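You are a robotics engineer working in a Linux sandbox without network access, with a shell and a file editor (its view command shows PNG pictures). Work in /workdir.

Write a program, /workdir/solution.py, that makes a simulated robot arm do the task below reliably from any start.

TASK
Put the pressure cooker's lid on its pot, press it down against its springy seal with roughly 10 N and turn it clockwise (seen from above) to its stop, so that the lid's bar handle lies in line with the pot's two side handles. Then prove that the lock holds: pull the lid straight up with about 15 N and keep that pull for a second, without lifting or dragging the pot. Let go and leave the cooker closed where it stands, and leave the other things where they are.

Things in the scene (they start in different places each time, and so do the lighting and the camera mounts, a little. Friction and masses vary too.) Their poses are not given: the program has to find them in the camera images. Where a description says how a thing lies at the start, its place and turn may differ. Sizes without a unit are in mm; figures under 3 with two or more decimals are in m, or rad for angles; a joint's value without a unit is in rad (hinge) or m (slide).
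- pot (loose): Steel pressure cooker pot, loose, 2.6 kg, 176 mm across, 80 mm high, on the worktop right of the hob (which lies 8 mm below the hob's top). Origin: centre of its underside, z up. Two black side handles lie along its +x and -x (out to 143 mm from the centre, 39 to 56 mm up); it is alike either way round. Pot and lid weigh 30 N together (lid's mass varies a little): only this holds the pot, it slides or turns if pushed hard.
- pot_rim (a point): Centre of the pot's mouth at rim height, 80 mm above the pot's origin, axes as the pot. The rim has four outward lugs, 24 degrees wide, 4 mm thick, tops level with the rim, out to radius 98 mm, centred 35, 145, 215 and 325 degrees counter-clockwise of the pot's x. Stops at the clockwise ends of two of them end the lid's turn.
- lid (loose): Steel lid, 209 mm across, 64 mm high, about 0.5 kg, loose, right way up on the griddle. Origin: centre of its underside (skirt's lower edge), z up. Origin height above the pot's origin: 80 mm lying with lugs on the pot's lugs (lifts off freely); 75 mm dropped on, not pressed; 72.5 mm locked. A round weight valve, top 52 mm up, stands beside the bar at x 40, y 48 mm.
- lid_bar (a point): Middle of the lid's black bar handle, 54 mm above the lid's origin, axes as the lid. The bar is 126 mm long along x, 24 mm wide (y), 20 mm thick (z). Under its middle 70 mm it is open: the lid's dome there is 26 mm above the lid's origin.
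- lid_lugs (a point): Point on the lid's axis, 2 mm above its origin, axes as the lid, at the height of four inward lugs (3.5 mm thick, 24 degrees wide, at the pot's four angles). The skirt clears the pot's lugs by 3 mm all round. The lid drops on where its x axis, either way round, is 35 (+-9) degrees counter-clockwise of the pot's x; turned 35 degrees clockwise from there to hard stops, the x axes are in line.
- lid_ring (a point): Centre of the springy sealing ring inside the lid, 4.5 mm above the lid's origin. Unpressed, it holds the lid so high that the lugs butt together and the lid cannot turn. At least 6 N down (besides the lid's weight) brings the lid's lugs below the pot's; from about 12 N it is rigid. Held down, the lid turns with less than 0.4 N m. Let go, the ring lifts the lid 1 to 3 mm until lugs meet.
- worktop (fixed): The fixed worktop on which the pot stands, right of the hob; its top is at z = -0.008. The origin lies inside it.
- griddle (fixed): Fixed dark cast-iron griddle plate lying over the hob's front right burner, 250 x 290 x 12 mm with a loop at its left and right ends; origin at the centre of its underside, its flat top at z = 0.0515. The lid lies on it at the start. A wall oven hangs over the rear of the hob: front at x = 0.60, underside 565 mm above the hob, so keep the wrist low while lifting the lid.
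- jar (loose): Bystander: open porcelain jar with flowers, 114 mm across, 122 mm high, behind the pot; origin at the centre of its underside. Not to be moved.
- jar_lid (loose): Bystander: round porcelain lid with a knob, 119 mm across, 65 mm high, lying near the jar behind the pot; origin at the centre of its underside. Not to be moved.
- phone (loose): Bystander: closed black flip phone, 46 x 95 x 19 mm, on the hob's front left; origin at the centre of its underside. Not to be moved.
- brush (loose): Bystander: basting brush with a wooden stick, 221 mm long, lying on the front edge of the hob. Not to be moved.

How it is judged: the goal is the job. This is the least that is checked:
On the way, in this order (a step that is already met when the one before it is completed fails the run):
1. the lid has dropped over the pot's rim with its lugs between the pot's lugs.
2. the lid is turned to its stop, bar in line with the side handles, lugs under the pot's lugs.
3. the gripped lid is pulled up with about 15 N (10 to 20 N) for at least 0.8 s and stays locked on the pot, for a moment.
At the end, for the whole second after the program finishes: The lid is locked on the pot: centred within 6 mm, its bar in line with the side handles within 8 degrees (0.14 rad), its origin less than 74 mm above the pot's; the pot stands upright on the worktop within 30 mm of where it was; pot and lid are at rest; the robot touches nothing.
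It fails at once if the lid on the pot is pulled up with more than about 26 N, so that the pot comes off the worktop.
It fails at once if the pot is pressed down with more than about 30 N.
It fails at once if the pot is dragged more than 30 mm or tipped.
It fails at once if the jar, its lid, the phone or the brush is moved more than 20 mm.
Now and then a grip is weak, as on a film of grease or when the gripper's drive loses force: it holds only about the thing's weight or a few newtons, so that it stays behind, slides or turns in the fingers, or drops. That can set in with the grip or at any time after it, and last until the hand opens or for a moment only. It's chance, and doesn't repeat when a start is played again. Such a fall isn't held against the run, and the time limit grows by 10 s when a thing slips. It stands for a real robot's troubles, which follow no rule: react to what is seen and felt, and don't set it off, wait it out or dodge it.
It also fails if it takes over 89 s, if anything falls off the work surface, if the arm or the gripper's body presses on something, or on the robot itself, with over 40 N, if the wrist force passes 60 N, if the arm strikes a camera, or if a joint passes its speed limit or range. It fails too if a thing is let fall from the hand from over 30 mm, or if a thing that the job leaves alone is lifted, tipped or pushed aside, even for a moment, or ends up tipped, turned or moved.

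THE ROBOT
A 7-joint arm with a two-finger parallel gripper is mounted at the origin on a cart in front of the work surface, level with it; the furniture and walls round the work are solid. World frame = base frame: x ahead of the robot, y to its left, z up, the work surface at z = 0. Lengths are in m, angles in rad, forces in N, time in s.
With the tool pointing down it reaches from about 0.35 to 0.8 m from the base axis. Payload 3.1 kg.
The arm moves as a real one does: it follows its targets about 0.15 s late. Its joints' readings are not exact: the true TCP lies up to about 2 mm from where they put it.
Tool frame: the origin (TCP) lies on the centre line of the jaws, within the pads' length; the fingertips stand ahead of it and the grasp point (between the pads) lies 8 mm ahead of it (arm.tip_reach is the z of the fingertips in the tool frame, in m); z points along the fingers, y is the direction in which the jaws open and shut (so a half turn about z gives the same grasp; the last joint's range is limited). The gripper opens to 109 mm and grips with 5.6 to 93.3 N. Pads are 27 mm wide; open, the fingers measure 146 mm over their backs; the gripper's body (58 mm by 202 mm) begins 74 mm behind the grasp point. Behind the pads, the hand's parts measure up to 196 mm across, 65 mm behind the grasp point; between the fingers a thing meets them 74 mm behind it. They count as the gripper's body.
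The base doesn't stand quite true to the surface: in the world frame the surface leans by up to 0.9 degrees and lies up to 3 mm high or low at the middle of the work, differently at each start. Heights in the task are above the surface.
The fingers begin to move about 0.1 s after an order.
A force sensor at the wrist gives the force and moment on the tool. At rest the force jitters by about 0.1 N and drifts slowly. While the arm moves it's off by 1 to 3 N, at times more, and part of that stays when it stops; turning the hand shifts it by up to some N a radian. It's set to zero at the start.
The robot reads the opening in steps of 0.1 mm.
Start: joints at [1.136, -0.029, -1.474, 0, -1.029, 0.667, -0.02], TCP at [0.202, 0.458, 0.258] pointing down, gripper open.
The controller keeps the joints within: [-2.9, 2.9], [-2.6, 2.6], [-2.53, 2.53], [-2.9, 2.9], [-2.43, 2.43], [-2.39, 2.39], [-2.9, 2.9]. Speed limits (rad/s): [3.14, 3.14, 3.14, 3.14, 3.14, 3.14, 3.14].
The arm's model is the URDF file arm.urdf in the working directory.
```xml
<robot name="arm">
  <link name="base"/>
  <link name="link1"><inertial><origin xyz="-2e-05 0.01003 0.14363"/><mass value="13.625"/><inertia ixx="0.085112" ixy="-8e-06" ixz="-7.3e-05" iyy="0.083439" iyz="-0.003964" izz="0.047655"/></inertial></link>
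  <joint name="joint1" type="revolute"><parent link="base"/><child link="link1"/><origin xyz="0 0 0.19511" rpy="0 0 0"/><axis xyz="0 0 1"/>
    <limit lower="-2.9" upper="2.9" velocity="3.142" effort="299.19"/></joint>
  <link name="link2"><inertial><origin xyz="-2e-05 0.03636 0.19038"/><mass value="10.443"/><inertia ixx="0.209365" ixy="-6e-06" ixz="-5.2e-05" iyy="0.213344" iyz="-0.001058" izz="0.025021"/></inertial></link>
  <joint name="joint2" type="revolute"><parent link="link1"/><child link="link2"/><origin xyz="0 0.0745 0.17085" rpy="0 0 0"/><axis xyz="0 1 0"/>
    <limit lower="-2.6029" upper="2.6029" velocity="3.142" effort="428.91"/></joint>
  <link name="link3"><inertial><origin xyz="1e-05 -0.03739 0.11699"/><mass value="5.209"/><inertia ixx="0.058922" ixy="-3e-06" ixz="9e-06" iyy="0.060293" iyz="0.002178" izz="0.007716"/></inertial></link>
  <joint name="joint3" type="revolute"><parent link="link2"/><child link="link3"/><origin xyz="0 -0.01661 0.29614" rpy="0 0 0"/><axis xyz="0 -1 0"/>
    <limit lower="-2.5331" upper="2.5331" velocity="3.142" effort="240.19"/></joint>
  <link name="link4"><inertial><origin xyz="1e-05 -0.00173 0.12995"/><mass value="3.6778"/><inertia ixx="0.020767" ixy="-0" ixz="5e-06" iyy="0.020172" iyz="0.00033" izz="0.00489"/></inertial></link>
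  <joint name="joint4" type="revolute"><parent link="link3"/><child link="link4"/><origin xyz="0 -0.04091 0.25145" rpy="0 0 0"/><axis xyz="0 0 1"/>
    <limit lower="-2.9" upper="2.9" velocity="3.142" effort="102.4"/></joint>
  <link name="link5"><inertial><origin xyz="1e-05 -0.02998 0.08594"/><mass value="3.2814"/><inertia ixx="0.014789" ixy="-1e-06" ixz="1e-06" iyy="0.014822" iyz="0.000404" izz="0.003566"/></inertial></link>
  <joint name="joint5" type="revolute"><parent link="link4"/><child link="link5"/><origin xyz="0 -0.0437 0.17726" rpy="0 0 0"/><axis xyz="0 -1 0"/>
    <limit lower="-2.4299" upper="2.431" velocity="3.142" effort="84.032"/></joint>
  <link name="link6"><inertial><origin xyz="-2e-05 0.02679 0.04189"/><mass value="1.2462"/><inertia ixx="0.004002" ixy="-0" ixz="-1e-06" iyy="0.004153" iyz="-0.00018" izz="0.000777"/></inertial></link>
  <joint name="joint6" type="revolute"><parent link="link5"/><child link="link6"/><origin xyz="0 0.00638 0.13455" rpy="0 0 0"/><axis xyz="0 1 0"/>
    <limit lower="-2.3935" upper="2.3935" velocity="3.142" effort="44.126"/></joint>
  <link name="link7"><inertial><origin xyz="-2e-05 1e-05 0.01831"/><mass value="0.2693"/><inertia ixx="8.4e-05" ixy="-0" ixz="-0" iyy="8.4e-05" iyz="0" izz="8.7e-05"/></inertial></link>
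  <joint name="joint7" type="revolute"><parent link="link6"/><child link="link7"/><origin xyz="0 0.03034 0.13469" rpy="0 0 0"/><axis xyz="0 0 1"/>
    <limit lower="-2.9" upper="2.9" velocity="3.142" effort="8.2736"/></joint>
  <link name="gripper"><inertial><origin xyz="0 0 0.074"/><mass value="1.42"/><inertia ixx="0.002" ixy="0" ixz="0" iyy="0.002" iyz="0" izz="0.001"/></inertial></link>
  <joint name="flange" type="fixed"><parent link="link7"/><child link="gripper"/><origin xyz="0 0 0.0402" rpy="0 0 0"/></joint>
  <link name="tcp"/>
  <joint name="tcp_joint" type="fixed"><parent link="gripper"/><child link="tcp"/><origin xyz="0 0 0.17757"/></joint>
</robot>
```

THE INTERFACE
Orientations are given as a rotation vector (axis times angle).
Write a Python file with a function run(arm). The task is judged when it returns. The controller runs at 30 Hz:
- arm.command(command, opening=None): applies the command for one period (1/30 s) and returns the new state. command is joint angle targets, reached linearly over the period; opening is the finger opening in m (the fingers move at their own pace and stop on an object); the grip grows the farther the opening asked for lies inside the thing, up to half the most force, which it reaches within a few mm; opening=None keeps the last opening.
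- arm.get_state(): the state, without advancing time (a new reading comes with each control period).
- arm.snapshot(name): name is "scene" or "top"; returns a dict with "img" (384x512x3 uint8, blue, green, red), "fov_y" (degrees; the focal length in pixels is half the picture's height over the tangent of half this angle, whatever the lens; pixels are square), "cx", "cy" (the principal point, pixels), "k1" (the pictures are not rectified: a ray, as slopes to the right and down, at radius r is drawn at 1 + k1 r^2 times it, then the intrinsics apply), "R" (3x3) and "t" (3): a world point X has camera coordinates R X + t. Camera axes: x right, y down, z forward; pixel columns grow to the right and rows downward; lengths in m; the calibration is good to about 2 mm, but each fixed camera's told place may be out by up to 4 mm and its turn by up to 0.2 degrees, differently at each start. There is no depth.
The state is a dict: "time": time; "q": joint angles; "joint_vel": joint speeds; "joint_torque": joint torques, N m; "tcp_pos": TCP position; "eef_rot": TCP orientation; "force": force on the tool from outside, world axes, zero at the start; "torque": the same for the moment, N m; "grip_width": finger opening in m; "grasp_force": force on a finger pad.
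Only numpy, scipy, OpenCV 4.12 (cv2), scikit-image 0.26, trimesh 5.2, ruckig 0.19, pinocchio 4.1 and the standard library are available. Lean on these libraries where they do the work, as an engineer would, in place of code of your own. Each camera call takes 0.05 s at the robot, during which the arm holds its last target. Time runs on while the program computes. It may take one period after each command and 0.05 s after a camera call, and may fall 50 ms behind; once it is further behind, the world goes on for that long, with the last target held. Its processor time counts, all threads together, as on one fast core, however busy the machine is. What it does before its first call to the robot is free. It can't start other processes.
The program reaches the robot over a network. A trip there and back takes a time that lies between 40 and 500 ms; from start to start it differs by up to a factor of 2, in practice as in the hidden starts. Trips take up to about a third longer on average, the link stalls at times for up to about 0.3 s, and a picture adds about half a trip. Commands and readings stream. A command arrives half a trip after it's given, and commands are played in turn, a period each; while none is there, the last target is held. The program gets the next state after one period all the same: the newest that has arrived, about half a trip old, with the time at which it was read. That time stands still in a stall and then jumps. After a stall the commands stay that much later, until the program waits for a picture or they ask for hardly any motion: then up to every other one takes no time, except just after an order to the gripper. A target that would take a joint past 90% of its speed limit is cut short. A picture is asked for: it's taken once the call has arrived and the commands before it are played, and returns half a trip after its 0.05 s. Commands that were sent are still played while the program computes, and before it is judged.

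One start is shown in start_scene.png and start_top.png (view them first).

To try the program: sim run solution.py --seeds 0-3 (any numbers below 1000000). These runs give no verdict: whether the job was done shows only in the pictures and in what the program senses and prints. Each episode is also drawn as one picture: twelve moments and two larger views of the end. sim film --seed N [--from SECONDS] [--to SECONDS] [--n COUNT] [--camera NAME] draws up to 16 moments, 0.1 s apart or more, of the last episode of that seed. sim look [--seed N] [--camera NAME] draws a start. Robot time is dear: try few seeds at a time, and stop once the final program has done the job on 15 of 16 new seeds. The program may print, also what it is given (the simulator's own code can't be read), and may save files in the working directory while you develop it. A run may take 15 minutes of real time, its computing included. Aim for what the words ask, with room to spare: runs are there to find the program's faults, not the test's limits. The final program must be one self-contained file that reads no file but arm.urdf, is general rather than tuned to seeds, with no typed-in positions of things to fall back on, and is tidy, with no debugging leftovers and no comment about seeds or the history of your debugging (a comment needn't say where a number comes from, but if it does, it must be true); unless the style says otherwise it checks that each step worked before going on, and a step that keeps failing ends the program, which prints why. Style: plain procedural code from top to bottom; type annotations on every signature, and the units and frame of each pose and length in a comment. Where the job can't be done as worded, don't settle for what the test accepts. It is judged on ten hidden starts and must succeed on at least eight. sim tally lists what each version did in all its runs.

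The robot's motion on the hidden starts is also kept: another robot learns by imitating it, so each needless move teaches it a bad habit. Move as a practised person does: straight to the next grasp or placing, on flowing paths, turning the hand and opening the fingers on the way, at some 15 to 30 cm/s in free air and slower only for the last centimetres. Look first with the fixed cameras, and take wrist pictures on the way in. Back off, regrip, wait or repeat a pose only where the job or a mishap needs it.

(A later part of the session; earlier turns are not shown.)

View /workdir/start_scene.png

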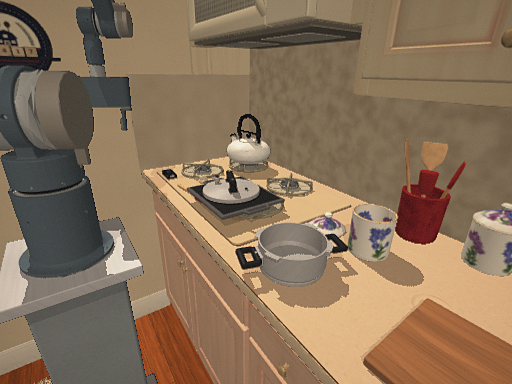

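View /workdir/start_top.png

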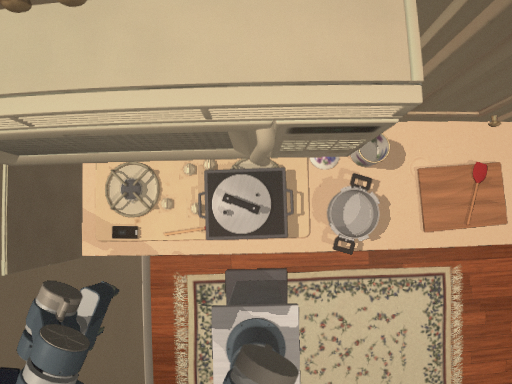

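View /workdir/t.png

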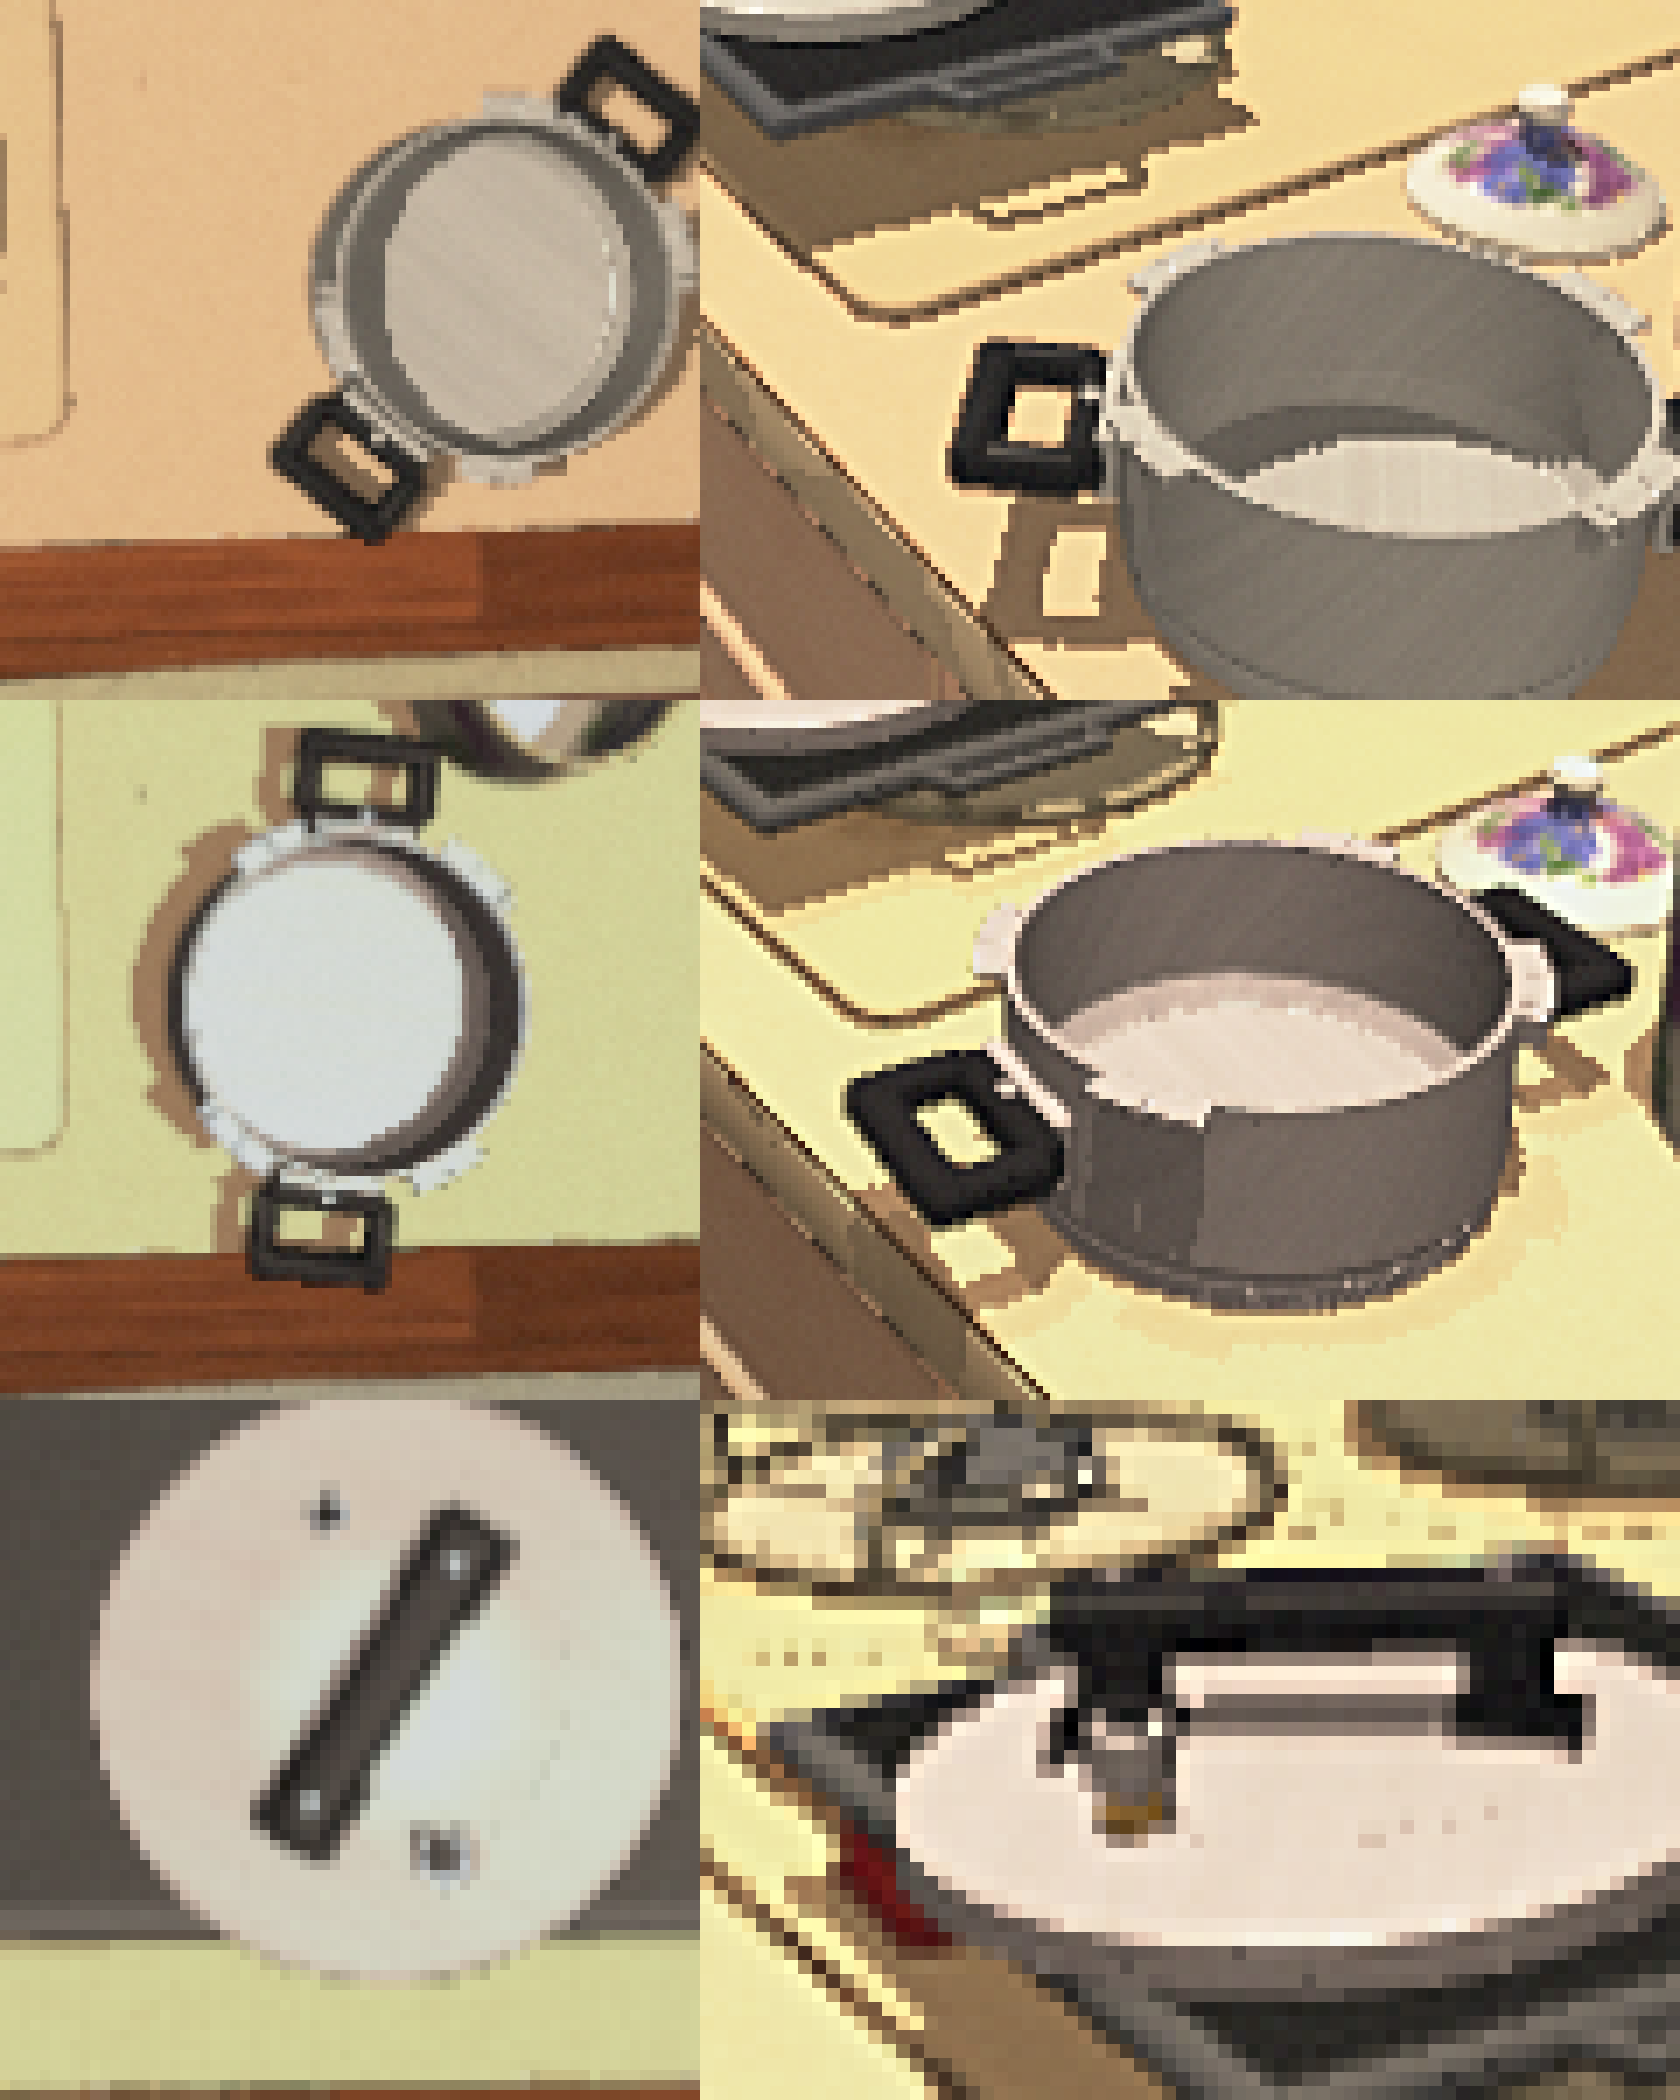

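```bash
cd /workdir; cat > per.py <<'E'
import cv2, numpy as np, pickle, time
from scipy.spatial.transform import Rotation as Rot
from scipy.optimize import least_squares
cv2.setNumThreads(1)
def project(c,X):
    P=X@c['R'].T+c['t']; u=P[...,:2]/P[...,2:]; u=u*(1+c['k1']*(u**2).sum(-1,keepdims=True))
    f=192/np.tan(np.radians(c['fov_y'])/2); return u*f+[c['cx'],c['cy']]
def sample(img,uv):
    uv=uv.astype(np.float32); return cv2.remap(img,uv[...,0],uv[...,1],cv2.INTER_LINEAR,borderMode=cv2.BORDER_REPLICATE)
CELL=.004
def plan(c,z):
    x,y=np.meshgrid(np.arange(.2,.8,CELL),np.arange(-.75,.4,CELL),indexing='ij')
    P=np.dstack([x,y,np.full_like(x,z)])
    return P,sample(cv2.cvtColor(c['img'],cv2.COLOR_BGR2GRAY).astype(np.float32),project(c,P))
def grid(r,yaw):
    n=int(r/CELL); x,y=np.mgrid[-n:n+1,-n:n+1]*CELL
    return x*np.cos(yaw)+y*np.sin(yaw),-x*np.sin(yaw)+y*np.cos(yaw)
def box(u,v,a,b): return np.clip(.5-np.maximum(abs(u)-a,abs(v)-b)/CELL,0,1)
def ncc(img,t,m):
    m=m/m.sum(); t=t-(t*m).sum(); t=t/np.sqrt((t*t*m).sum())
    f=lambda a,k:cv2.filter2D(a,-1,k.astype(np.float32))
    return f(img,t*m)/np.sqrt(f(img*img,m)-f(img,m)**2+25)
def find_lid(c,z):
    P,g=plan(c,z+.06); best=(-1,)
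    for yaw in np.radians(np.arange(0,180,7.5)):
        u,v=grid(.09,yaw)
        s=ncc(g,-box(u,v,.063,.013),1.*(np.hypot(u,v)<.088))
        i=np.unravel_index(s.argmax(),s.shape)
        if s[i]>best[0]: best=(s[i],P[i]-[0,0,.06],yaw)
    return best
def find_pot(c):
    P,g=plan(c,.04); g=np.minimum(g,110);best=(-1,)
    for yaw in np.radians(np.arange(0,180,5)):
        u,v=grid(.16,yaw); u=abs(u)-.119
        s=ncc(g,box(u,v,.011,.025)-box(u,v,.024,.039),box(u,v,.036,.051))
        i=np.unravel_index(s.argmax(),s.shape)
        if s[i]>best[0]: best=(s[i],P[i]-[0,0,.048],yaw)
    return best
if __name__=='__main__':
  O=[];O2=[]
  for i in range(10):
    d=pickle.load(open(f'data/s{i}.pkl','rb'))[0]
    t=time.time();l=find_lid(d['top'],.0515);t1=time.time();p=find_pot(d['top'])
    print(i,l[0].round(2),l[1].round(3),np.degrees(l[2]).round(),p[0].round(2),p[1].round(3),np.degrees(p[2]).round(),t1-t,time.time()-t1)
    for o,z,L in((p,.048,O),(l,.06,O2)):
        x,y=np.meshgrid(np.arange(-.16,.16,.001),np.arange(-.16,.16,.001))
        X=np.dstack([x,y,0*x+z])@Rot.from_euler('z',o[2]).as_matrix().T+o[1]
        L.append(sample(d['top']['img'],project(d['top'],X)))
  cv2.imwrite('t.png',np.vstack([np.hstack(O[:5]),np.hstack(O[5:]),np.hstack(O2[:5]),np.hstack(O2[5:])]))
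E
python per.py
```

View /workdir/t.png

```text
0 0.91 [0.516 0.062 0.051] 60.0 0.72 [ 0.516 -0.43  -0.008] 145.0 0.18525218963623047 0.26523590087890625
1 0.9 [ 0.504 -0.03   0.051] 112.0 0.72 [ 0.496 -0.422 -0.008] 30.0 0.19945263862609863 0.2736635208129883
2 0.85 [0.504 0.03  0.051] 68.0 0.7 [ 0.472 -0.422 -0.008] 140.0 0.20264911651611328 0.29554224014282227
3 0.89 [ 0.508 -0.03   0.051] 105.0 0.64 [ 0.492 -0.438 -0.008] 15.0 0.2036888599395752 0.23450851440429688
4 0.9 [0.52  0.01  0.051] 105.0 0.69 [ 0.492 -0.434 -0.008] 145.0 0.1797637939453125 0.2470700740814209
5 0.9 [0.488 0.022 0.051] 150.0 0.48 [ 0.468 -0.342 -0.008] 170.0 0.18889403343200684 0.2629225254058838
6 0.9 [ 0.524 -0.022  0.051] 142.0 0.68 [ 0.496 -0.366 -0.008] 160.0 0.18876147270202637 0.26624274253845215
7 0.88 [0.516 0.022 0.051] 90.0 0.61 [ 0.496 -0.398 -0.008] 155.0 0.1898026466369629 0.25508880615234375
8 0.92 [0.496 0.002 0.051] 82.0 0.68 [ 0.492 -0.37  -0.008] 15.0 0.20615625381469727 0.27463221549987793
9 0.9 [ 0.496 -0.022  0.051] 68.0 0.61 [ 0.48  -0.334 -0.008] 175.0 0.21703863143920898 0.2915763854980469
```

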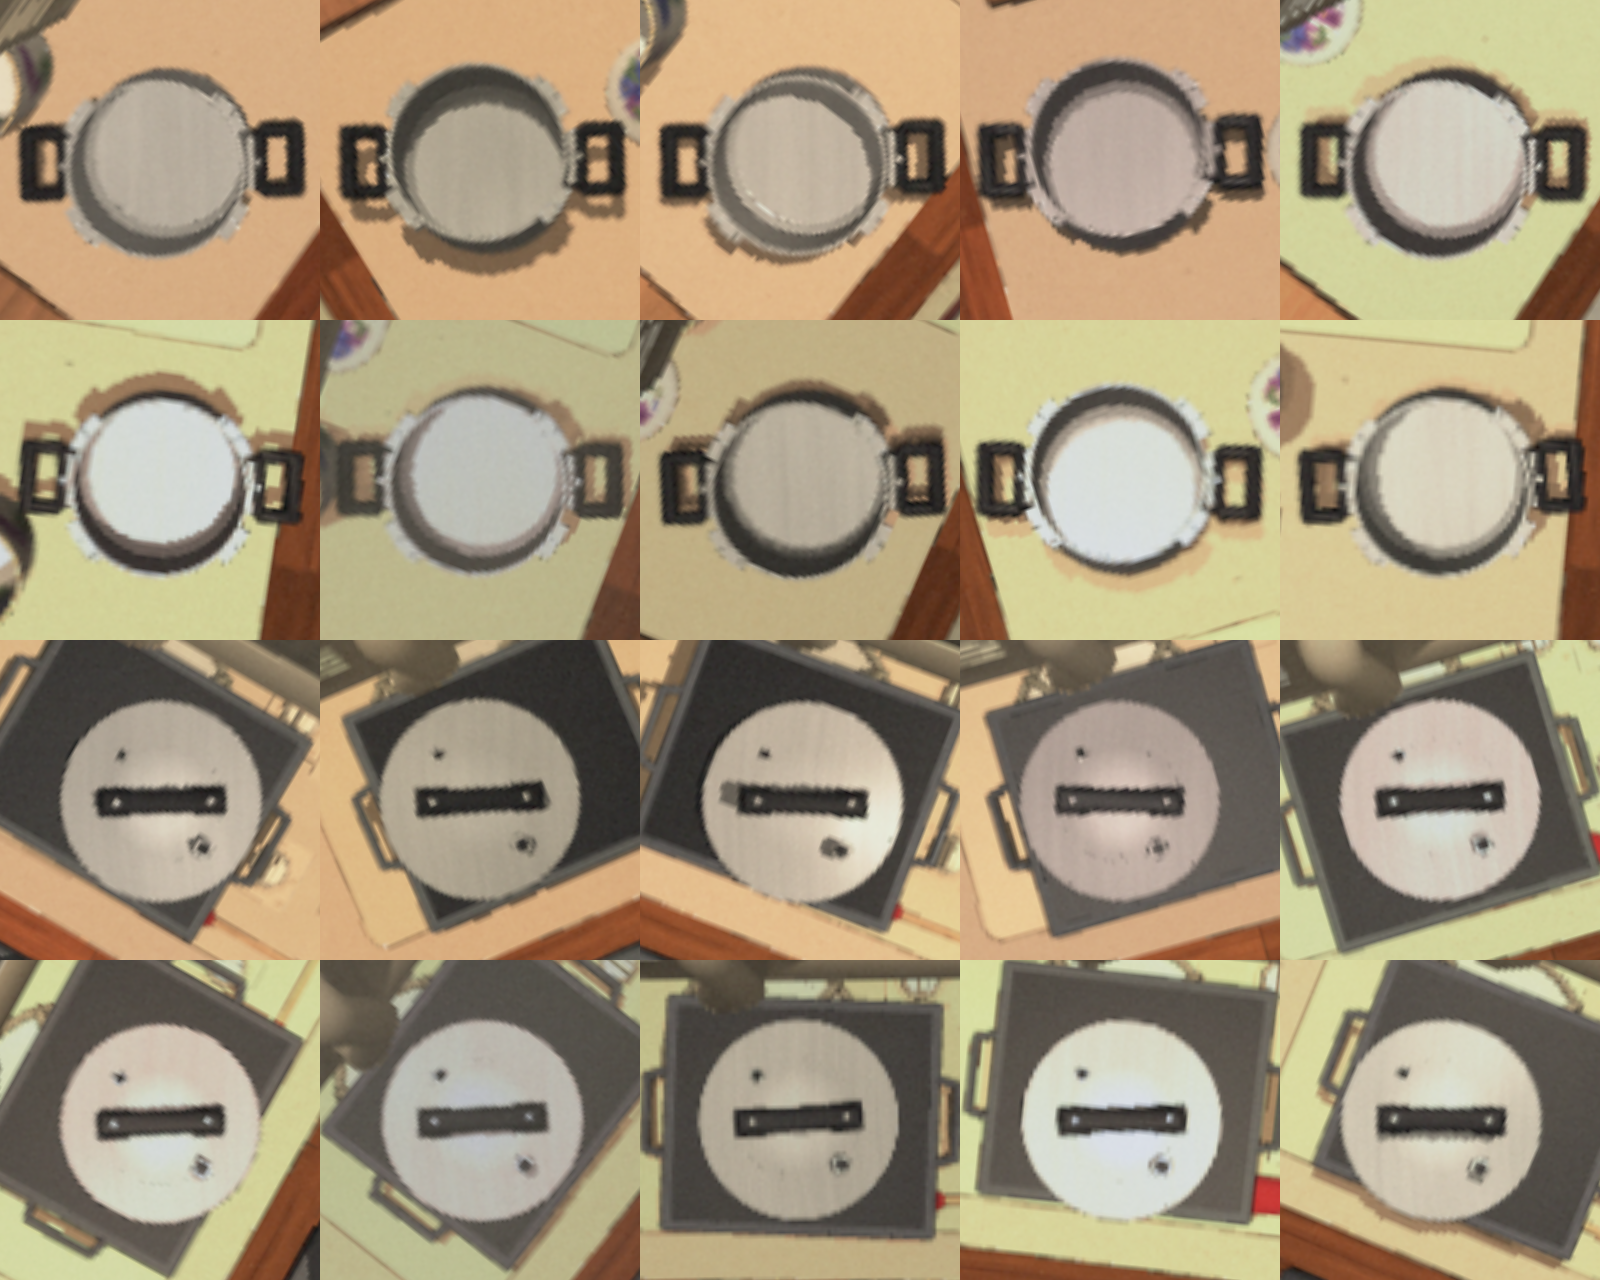

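```bash
cd /workdir; cat > fit.py <<'E'
from per import *
def circle(r,z,deg):
    a=np.radians(deg); n=np.c_[np.cos(a),np.sin(a),0*a]
    return n*r+[0,0,z],n
def rect(cx,a,b,z,sides='xXyY',n=7):
    s=np.linspace(-.75,.75,n);o=np.ones(n);P=[];N=[]
    for k,(p,q) in dict(x=((-o*a,s*b),(-1,0)),X=((o*a,s*b),(1,0)),y=((s*a,-o*b),(0,-1)),Y=((s*a,o*b),(0,1))).items():
        if k in sides: P.append(np.c_[p[0]+cx,p[1],o*z]);N.append(np.tile([*q,0.],(n,1)))
    return np.vstack(P),np.vstack(N)
def facing(c,T,P,N):
    e=-c['R'].T@c['t']; v=(e-T[:3,3])@T[:3,:3]-P; v/=np.linalg.norm(v,axis=1)[:,None]
    return (v*N).sum(1)
def pot_edges(c,T,g,name):
    # returns points, normals (direction of brightening), group
    out=[]
    deg=np.arange(0,360,4.)
    P,N=circle(g[0],.08,deg); m=facing(c,T,P,N)<(-.1 if name=='top' else 0); out.append((P,N,m))
    P,N=circle(g[1],.08,deg); m=(facing(c,T,P,N)>.1)&(abs(abs((deg+90)%180-90)-35)>15); out.append((P,-N,m))
    for s in(-1,1):
        P,N=rect(s*(g[2]-.0215),.0215,g[3],0,'yY'+('X' if s>0 else 'x'))
        P[:,2]=np.where(facing(c,T,P,N)>0,g[4],g[5]); out.append((P,N,np.full(len(P),name=='top')))
    return out
def lid_edges(c,T,g,name):
    out=[];deg=np.arange(0,360,4.)
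    P,N=circle(g[0],g[1],deg); f=facing(c,T,P,N); out.append((P,-N,f>-2))
    P,N=circle(g[2],0,deg); out.append((P,-N,f>.5))
    P,N=rect(0,.063,.014,0); P[:,2]=np.where(facing(c,T,P,N)>0,.03,.06); out.append((P,N,np.full(len(P),name=='top')))
    return out
def pose(p):
    T=np.eye(4);T[:3,:3]=Rot.from_euler('z',p[3]).as_matrix();T[:3,3]=p[:3];return T
def tr(T,P): return P@T[:3,:3].T+T[:3,3]
def measure(c,T,P,N,L):
    p=project(c,tr(T,P)); t=project(c,tr(T,P+1e-4*np.cross(N,[0,0,1])))-p
    n=t[:,::-1]*[1,-1]; n/=np.linalg.norm(n,axis=1)[:,None]
    n*=np.sign(((project(c,tr(T,P+1e-4*N))-p)*n).sum(1))[:,None]
    s=np.arange(-L,L+.01,.1)
    uv=p[:,None]+s[None,:,None]*n[:,None]
    G=sample(c['g'],uv+.5*n[:,None])-sample(c['g'],uv-.5*n[:,None])
    k=G.argmax(1); ok=(G.max(1)>8)&(k>0)&(k<len(s)-1)
    return p+s[k][:,None]*n,n,ok
def fit(d,fn,p,g,freeg=False):
    p0=p.copy();sh=np.zeros((2,3))
    for L in(5,3,1.5,1.5):
        M=[]
        for name in('top','scene'):
            c=d[name];E=fn(c,pose(p),g,name);P,N,m=[np.concatenate(a) for a in zip(*E)]
            q,n,ok=measure(c,pose(p)+np.c_[np.zeros((4,3)),np.r_[sh[len(M)],0]],P,N,L);M.append((name,c,P,q,n,ok&m))
        def res(x):
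            T=pose(x);r=[((project(c,tr(T,P[ok])+x[4+3*i:7+3*i])-q[ok])*n[ok]).sum(1) for i,(name,c,P,q,n,ok) in enumerate(M)]
            return np.concatenate(r+[x[4:]/.003*.3])
        s=least_squares(res,np.r_[p,sh.ravel()],loss='cauchy',f_scale=.3,x_scale=[.003]*3+[.03]+[.003]*6);p=s.x[:4];sh=s.x[4:].reshape(2,3)
    return p,sh,M,s.fun
if __name__=='__main__':
  D=[pickle.load(open(f'data/s{i}.pkl','rb'))[0] for i in range(10)]
  for d in D:
    for c in d.values(): c['g']=cv2.GaussianBlur(cv2.cvtColor(c['img'],cv2.COLOR_BGR2GRAY).astype(np.float32),(0,0),.6)
  for fn,g,find,nm in((pot_edges,[.0845,.088,.143,.037,.042,.053],find_pot,'pot'),(lid_edges,[.103,.012,.1045],lambda c:find_lid(c,.0515),'lid')):
    g=np.array(g);ini=[np.r_[o[1],o[2]] for o in(find(d['top']) for d in D)]
    for it in range(3):
        F=[fit(d,fn,p,g) for d,p in zip(D,ini)]
        def res(x):
            r=[]
            for j,(p,sh,M,_) in enumerate(F):
                y=x[len(g)+10*j:len(g)+10*j+10]
                for i,(name,c,P,q,n,ok) in enumerate(M):
                    P=np.concatenate([e[0] for e in fn(c,pose(p),x[:len(g)],name)])
                    r.append(((project(c,tr(pose(y),P[ok])+y[4+3*i:7+3*i])-q[ok])*n[ok]).sum(1))
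                r.append(y[4:]/.003*.3)
            return np.concatenate(r+[(x[:len(g)]-g)*30])
        s=least_squares(res,np.concatenate([g]+[np.r_[f[0],f[1].ravel()] for f in F]),loss='cauchy',f_scale=.3,x_scale='jac',max_nfev=15);g=s.x[:len(g)];print(g.round(4))
    O=[]
    for p,sh,M,r in F:
        print(p.round(4),(sh*1e3).round(1).ravel(),len(r),np.median(abs(r)).round(2))
        for i,(name,c,P,q,n,ok) in enumerate(M):
            u,v=project(c,p[:3]+[0,0,.04]).astype(int)-50
            im=cv2.resize(c['img'][v:v+100,u:u+100],None,fx=4,fy=4,interpolation=cv2.INTER_CUBIC)
            for a,col in((q[ok],(0,0,255)),(project(c,tr(pose(p),P[ok])+sh[i]),(0,255,0))):
                for w in a: cv2.circle(im,tuple(((w-[u,v]+.5)*4-.5).round().astype(int).tolist()),1,col,-1)
            O.append(im)
    cv2.imwrite(nm+'.png',np.vstack([np.hstack(O[i:i+4]) for i in range(0,20,4)]))
E
python fit.py
```

View /workdir/pot.png

```text
[0.0839 0.0877 0.1419 0.0365 0.0428 0.0536]
[0.0839 0.0877 0.1418 0.0364 0.0423 0.0536]
[0.0839 0.0876 0.142  0.0366 0.0432 0.0532]
[ 0.5112 -0.4321 -0.0077  2.5108] [ 2.3  2.2 -2.1 -2.3 -2.2  2.1] 181 0.17
[ 0.4989 -0.4267 -0.009   0.509 ] [-1.   5.1 -1.5  1.  -1.8  1.5] 176 0.2
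[ 0.47   -0.4215 -0.0133  2.4269] [ 1.1  1.4 -1.9 -8.6 -1.4  1.9] 166 0.2
[ 0.4908 -0.4422 -0.0127  0.2256] [ 2.2 -0.9  0.1 -2.2  0.9 -0.1] 175 0.21
[ 0.491  -0.4331 -0.0051  2.5449] [-2.2  0.8 -1.2  2.2 -0.8  1.2] 180 0.18
[ 0.4674 -0.3461 -0.0144  3.0101] [-0.3  1.6 -1.9  0.3 -1.6  1.9] 186 0.2
[ 0.4965 -0.3626 -0.0045  2.8002] [ 0.  -0.9 -0.3 -0.   0.9  0.3] 181 0.19
[ 0.4885 -0.4027 -0.0131  2.6632] [ 3.7  1.8 -1.1 -2.4 -1.8  1.1] 182 0.19
[ 0.4927 -0.3682 -0.0071  0.279 ] [-1.6  0.   0.6  1.6 -0.  -0.6] 178 0.18
[ 0.4754 -0.3328 -0.0042  3.0104] [ 3.3  0.5  1.5 -2.7 -0.5 -1.5] 187 0.2
[0.1033 0.0137 0.1003]
[0.1033 0.0134 0.1009]
[0.1033 0.0135 0.1008]
[0.5122 0.0574 0.0603 1.0282] [ 4.1  7.5 -0.1 -2.2 -1.2  0.1] 227 0.2
[ 0.5064 -0.0337  0.0539  1.9069] [-1.6  2.9  2.1  1.6 -2.9 -2.1] 221 0.21
[0.5036 0.0306 0.0543 1.2173] [ 1.   4.2  0.3 -9.4 -2.1 -0.3] 231 0.21
[ 0.5064 -0.032   0.0479  1.8564] [ 2.6  0.7 -0.  -2.6 -0.7  0. ] 219 0.2
[0.5208 0.0106 0.0558 1.7616] [-0.1 -0.2  1.3  0.1  0.2 -1.3] 222 0.21
[0.4866 0.0189 0.0501 2.5709] [ 0.9  2.3 -1.1 -0.9 -2.3  1.1] 223 0.21
[ 0.5221 -0.0205  0.0587  2.4242] [ 0.6  0.   1.5 -0.6 -0.  -1.5] 217 0.18
[0.5152 0.0194 0.0544 1.5071] [ 2.2  1.9  2.5 -2.2 -1.9 -2.5] 220 0.21
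[0.4969 0.0019 0.0537 1.4231] [ 0.1  1.6 -0.1 -0.1 -1.6  0.1] 229 0.19
[ 0.496  -0.0232  0.0544  1.1791] [ 1.   1.8 -1.9 -9.1 -1.8  1.9] 220 0.19
```

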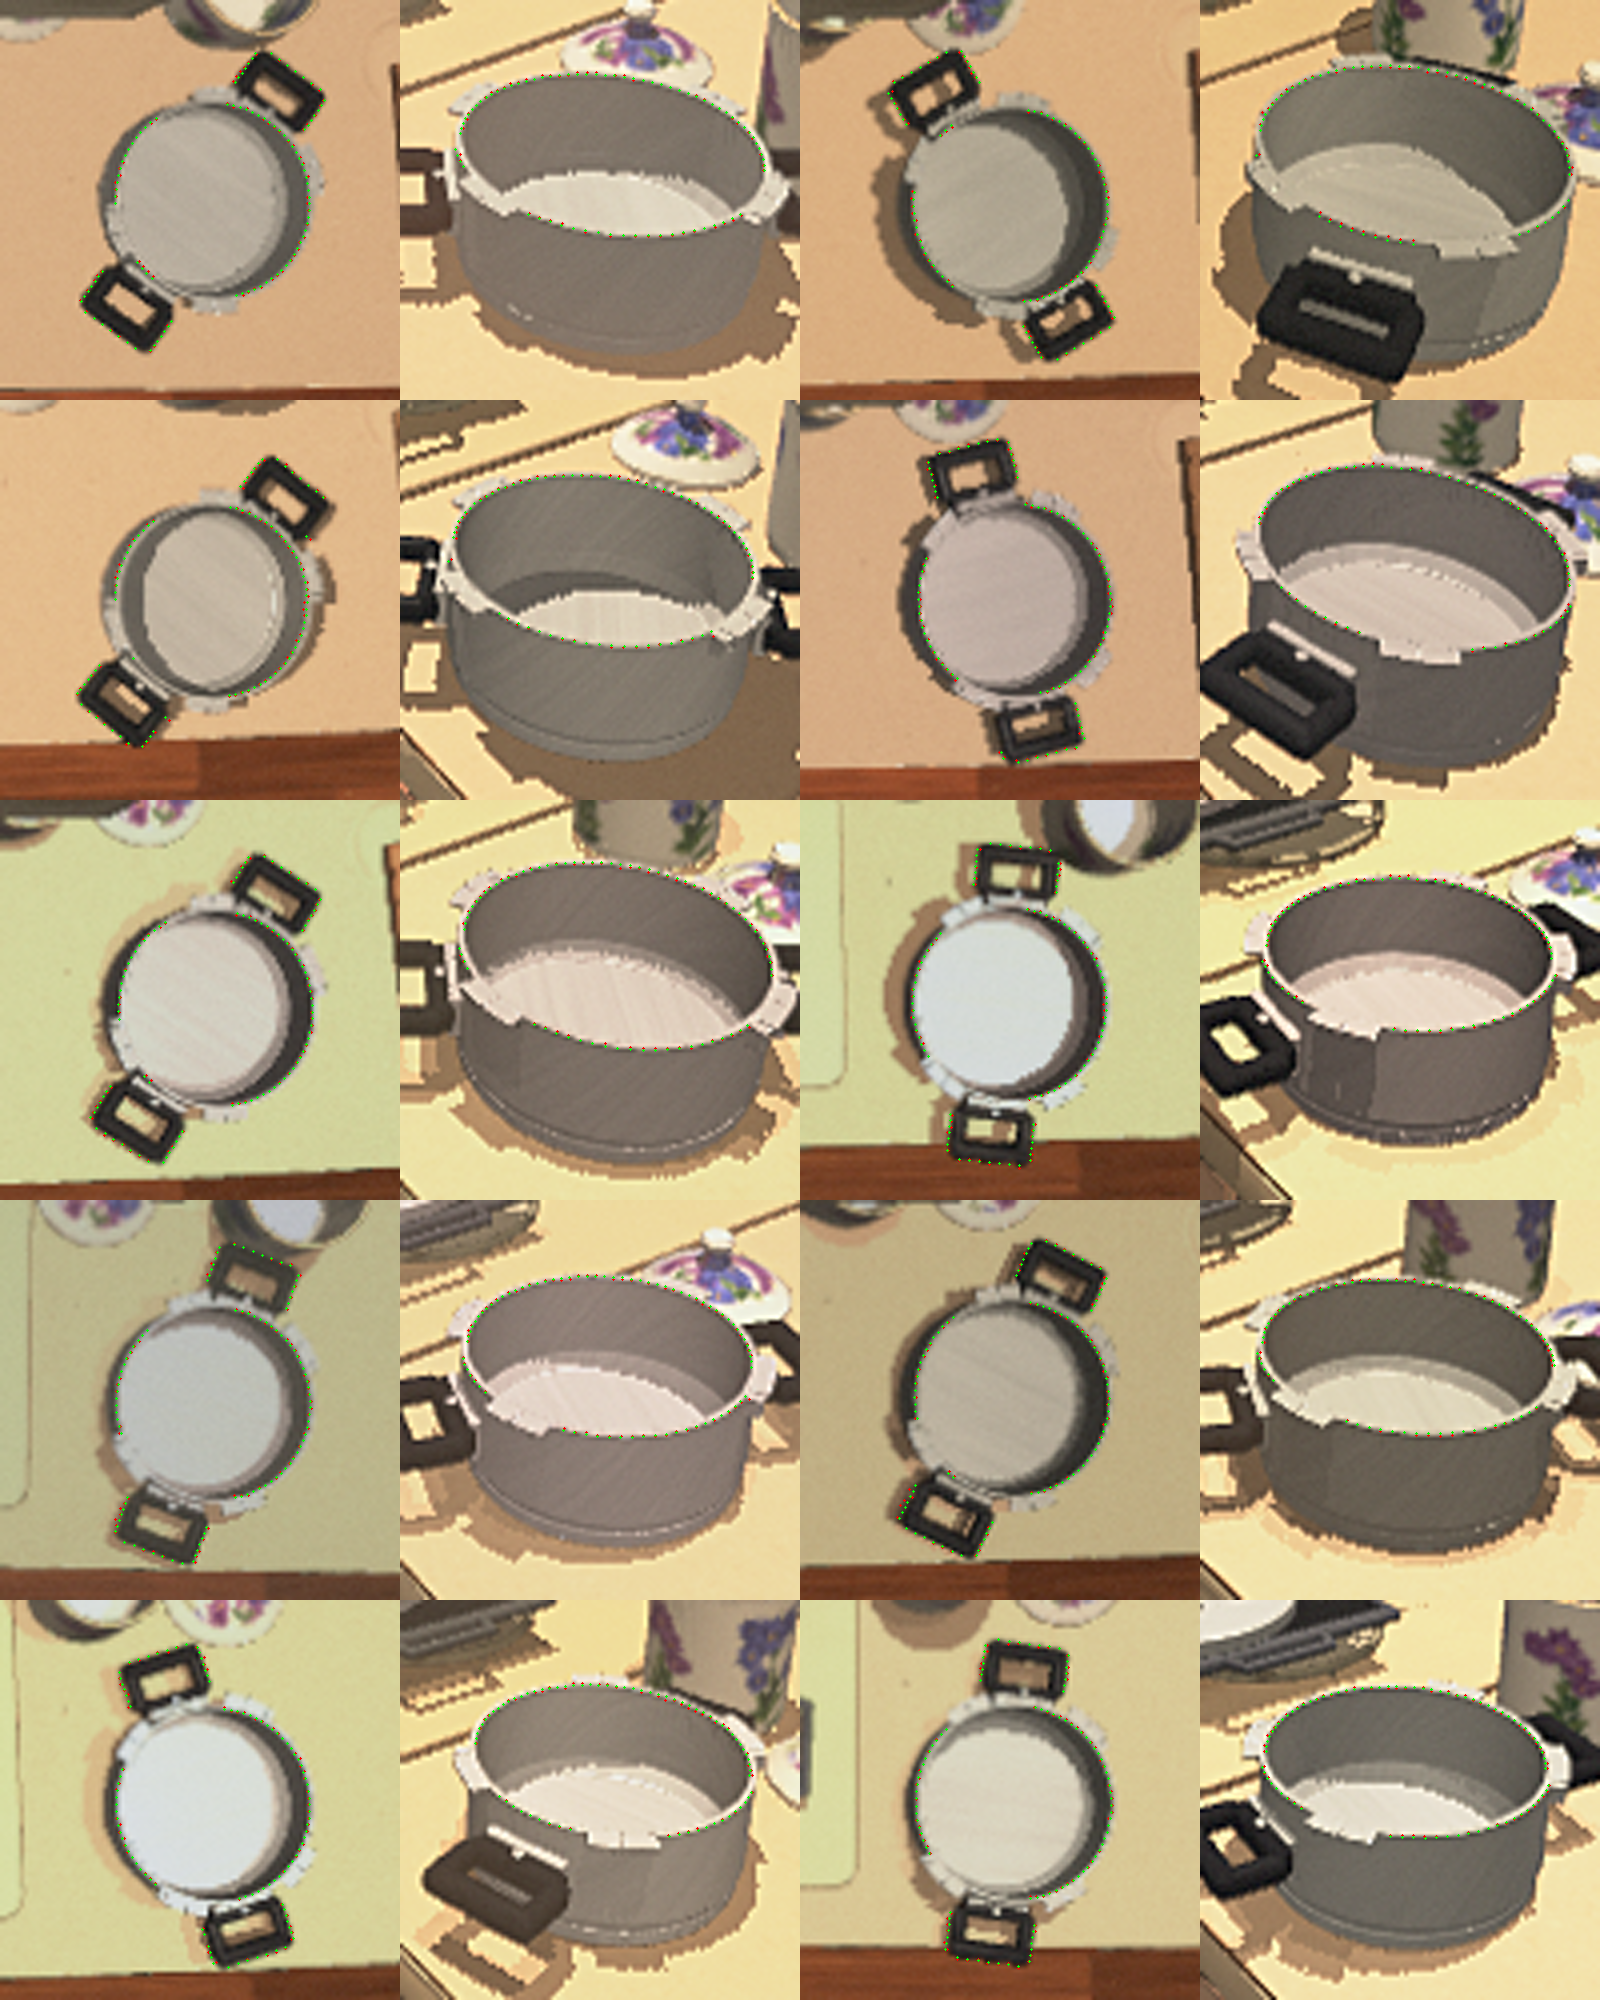

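```bash
cd /workdir; cat > base.py <<'E'
from dataclasses import dataclass, field
from typing import Any, Callable
import cv2
import numpy as np
import pinocchio as pin
from scipy.spatial.transform import Rotation
DT=1/30
CELL=.005
cv2.setNumThreads(1)
MODEL=pin.buildModelFromUrdf("arm.urdf"); DATA=MODEL.createData(); TCP=MODEL.getFrameId("tcp")
DOWN=np.diag([1.,-1,-1])
def rotation(p): return pin.exp3(np.array([p[3],p[4],0.]))@pin.exp3(np.array([0,0,p[5]]))
def to_world(p,X): return X@rotation(p).T+p[:3]
def project(c,X):
    P=X@c['R'].T+c['t']; u=P[...,:2]/P[...,2:]; u=u*(1+c['k1']*(u**2).sum(-1,keepdims=True))
    f=192/np.tan(np.radians(c['fov_y'])/2); return u*f+[c['cx'],c['cy']]
def ik(p,q,rest):
    q=q.copy();R=rotation(p)@DOWN
    for i in range(3):
        J=pin.computeFrameJacobian(MODEL,DATA,q,TCP,pin.LOCAL_WORLD_ALIGNED);pin.framesForwardKinematics(MODEL,DATA,q);M=DATA.oMf[TCP]
        e=np.r_[p[:3]-M.translation,pin.log3(R@M.rotation.T)]
        q+=np.linalg.solve(np.vstack([J,np.eye(7)[5]]),np.r_[e,rest-q[5]])
    return q
if __name__=='__main__':
    q0=np.array([1.136,-0.029,-1.474,0,-1.029,0.667,-0.02])
    for rest in(.667,):
      for p in([.202,.458,.258,0,0,1.156],[.52,.05,.16,0,0,1.156],[.49,-.03,.1,0,0,1.156],[.52,-.44,.12,0,0,.5],[.46,-.33,.12,0,0,.5],[.38,-.2,.05,.3,.2,.5]):
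        q=q0
        for s in np.linspace(0,1,30): q=ik(np.array([.202,.458,.258,0,0,1.156])*(1-s)+s*np.array(p),q,rest)
        pin.framesForwardKinematics(MODEL,DATA,q);print(q.round(2),[DATA.oMi[i].translation.round(2).tolist() for i in(3,5,6)])
E
python base.py
cat > exp1.py <<'E'
import sys,pickle
sys.path.insert(0,'/workdir')
from base import *
import per,fit
def run(arm):
    LOG=[];PICS=[]
    def look():
        d={n:arm.snapshot(n) for n in('top','scene')};PICS.append((d,arm.get_state()));return d
    d=look()
    for c in d.values(): c['g']=cv2.GaussianBlur(cv2.cvtColor(c['img'],cv2.COLOR_BGR2GRAY).astype(np.float32),(0,0),.6)
    o=per.find_pot(d['top']);pot=fit.fit(d,fit.pot_edges,np.r_[o[1],o[2]],[0.0839,0.0877,0.142,0.0366,0.043,0.0533])[0]
    o=per.find_lid(d['top'],.0515);lid=fit.fit(d,fit.lid_edges,np.r_[o[1],o[2]],[.1033,.0135,.1008])[0]
    print(pot,lid)
    H=dict(q=np.array([1.136,-0.029,-1.474,0,-1.029,0.667,-0.02]));H['p']=np.array([.202,.458,.258,0,0,1.156])
    def step(p,o=None):
        H['p']=p;H['q']=ik(p,H['q'],.667);s=arm.command(H['q'],o);LOG.append((p.copy(),H['q'].copy(),s));return s
    def move(p,T,o=None):
        a=H['p'].copy();p=np.array(p,float)
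        for s in np.linspace(0,1,int(T*30)+1)[1:]: r=step(a+(p-a)*s**3*(10-15*s+6*s*s),o)
        return r
    def err(): 
        s=move(H['p'],.6);e=H['p'][:3]-s['tcp_pos'];print('err',(e*1e3).round(1),pin.log3(rotation(H['p'])@DOWN@pin.exp3(s['eef_rot']).T).round(4),s['force'].round(2),s['torque'].round(3));return e
    try:
        y=lid[3]%np.pi
        move([*lid[:2],.17,0,0,y],2.5,.06);e=err()
        move([*(lid[:3]+e+[0,0,.058]),0,0,y],1);err()
        move(H['p'],.8,0.);err()
        move(H['p']+[0,0,.045,0,0,0],.8);err();look()
        y2=pot[3]+.611;y2=y2-np.pi*np.round((y2-.5)/np.pi)
        move([*(pot[:2]+e[:2]),H['p'][2],0,0,y2],2);e=err();look()
        move([*(pot[:3]+e+[0,0,.058+.092]),0,0,y2],.6);err();look()
        f0=LOG[-1][2]['force']
        for i in range(250):
            s=step(H['p']-[0,0,.005*DT,0,0,0])
            if s['force'][2]-f0[2]>12:break
        err();look()
        move(H['p']+[0,0,.02,0,0,0],3);err()
    finally:
        pickle.dump((LOG,PICS,pot,lid),open('/workdir/data/e%d.pkl'%int(abs(d['top']['t'][1])*1e7),'wb'))
E
sim run exp1.py --seeds 2-3; ls data pics
```

```text
[ 1.14 -0.03 -1.47  0.   -1.03  0.67  3.12] [[-0.06, 0.02, 0.66], [0.2, 0.37, 0.72], [0.23, 0.45, 0.61]]
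[ 0.08  0.04 -1.63  0.   -0.8   0.67  2.06] [[0.01, 0.06, 0.66], [0.44, 0.01, 0.62], [0.52, 0.02, 0.51]]
[-0.08 -0.03 -1.84  0.   -0.66  0.67  1.9 ] [[-0.0, 0.06, 0.66], [0.4, -0.06, 0.56], [0.49, -0.06, 0.45]]
[-0.72  0.61 -1.03  0.   -0.83  0.67  1.92] [[0.17, -0.07, 0.61], [0.43, -0.41, 0.58], [0.5, -0.46, 0.47]]
[-0.64  0.21 -1.54 -0.   -0.72  0.67  2.  ] [[0.08, 0.01, 0.66], [0.37, -0.31, 0.58], [0.44, -0.35, 0.47]]
[-0.64  0.32 -1.58  0.12 -0.91  0.67  1.99] [[0.11, -0.01, 0.65], [0.38, -0.32, 0.5], [0.43, -0.33, 0.38]]
seed 2: ran (23.62 s, 0.52 s of it while the program computed)
  peaks (forces smoothed over 0.04 s; joint_speed as a share of its limit): {'wrist_N': 10.25, 'joint_speed': 0.9}
  printed:
    [ 0.46984717 -0.42157274 -0.01321319  2.42511135] [0.50369012 0.033208   0.05493853 1.21491133]
    err [ 0.  -0.4 -0.1] [-0.0004  0.0003 -0.0005] [-0.49  0.08  0.08] [-0.031 -0.004 -0.001]
    err [-0.1  0.1 -0.2] [ 0.0002  0.     -0.    ] [-0.8   0.14 -0.15] [-0.025 -0.009  0.003]
    err [0.2 0.1 0.1] [ 0.0001 -0.0005 -0.0002] [-0.97  0.31  0.49] [ 0.014  0.271 -0.009]
    err [0.2 0.1 0.3] [ 0.0001 -0.0004 -0.0001] [-0.33  0.16 -5.56] [-0.013 -0.018  0.005]
    err [ 0.1 -0.7 -0.2] [-0.0007 -0.0003 -0.0005] [-0.37  0.46 -5.5 ] [-0.01  -0.006 -0.004]
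    err [-0.2  0.2 -0.1] [0.0005 0.0004 0.0002] [-0.37  0.35 -5.47] [-0.005  0.015 -0.008]
    err [-0.4  0.5 -1.4] [0.0011 0.0011 0.0003] [-0.53  0.32 10.2 ] [ 0.632  0.255 -0.052]
    err [ 0.1 -0.   0. ] [-0.0001 -0.0002 -0.0001] [-0.22  0.39 -5.66] [ 0.     0.001 -0.004]
seed 3: ran (24.06 s, 0.49 s of it while the program computed)
  peaks (forces smoothed over 0.04 s; joint_speed as a share of its limit): {'wrist_N': 10.34, 'joint_speed': 0.9}
  printed:
    [ 0.49071641 -0.44230491 -0.01301338  0.22426422] [ 0.50633102 -0.0319216   0.04767754  1.85434974]
    err [ 0.2 -0.4  0.3] [-0.0004 -0.0005 -0.0004] [-0.54 -0.52 -0.78] [-0.07   0.036 -0.009]
    err [-0.3  0.  -0.4] [ 0.0001  0.0007 -0.    ] [-0.21 -0.87 -0.98] [-0.073  0.034  0.003]
    err [-0.4  0.  -0.1] [ 0.0001  0.0009 -0.0001] [-0.32 -0.75 -1.03] [ 0.077 -0.309 -0.02 ]
    err [ 0.4 -0.   0.3] [-0.0001 -0.001  -0.0001] [-0.49 -1.   -6.07] [-0.085  0.012  0.006]
    err [ 0.3 -0.   0.4] [-0.0001 -0.0006  0.    ] [-0.71 -0.8  -6.09] [-0.081  0.013 -0.009]
    err [-0.1  0.  -0.2] [0.0001 0.0003 0.    ] [-0.58 -0.44 -5.94] [-0.074  0.032 -0.008]
    err [-0.4  0.6 -1.6] [0.0013 0.0011 0.0004] [-2.54 -0.06  9.78] [ 0.208  0.145 -0.034]
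    err [-0.  -0.1  0. ] [ 0.     -0.0001 -0.0002] [-0.4  -0.75 -5.69] [-0.068  0.02  -0.002]
seed 2 drawn, picture: /workdir/pics/film_12_2.png
seed 3 drawn, picture: /workdir/pics/film_12_3.png
2 run
data:
e5733674.pkl
e5769826.pkl
s0.pkl
s1.pkl
s2.pkl
s3.pkl
s4.pkl
s5.pkl
s6.pkl
s7.pkl
s8.pkl
s9.pkl

pics:
film_12_2.png
film_12_3.png
```

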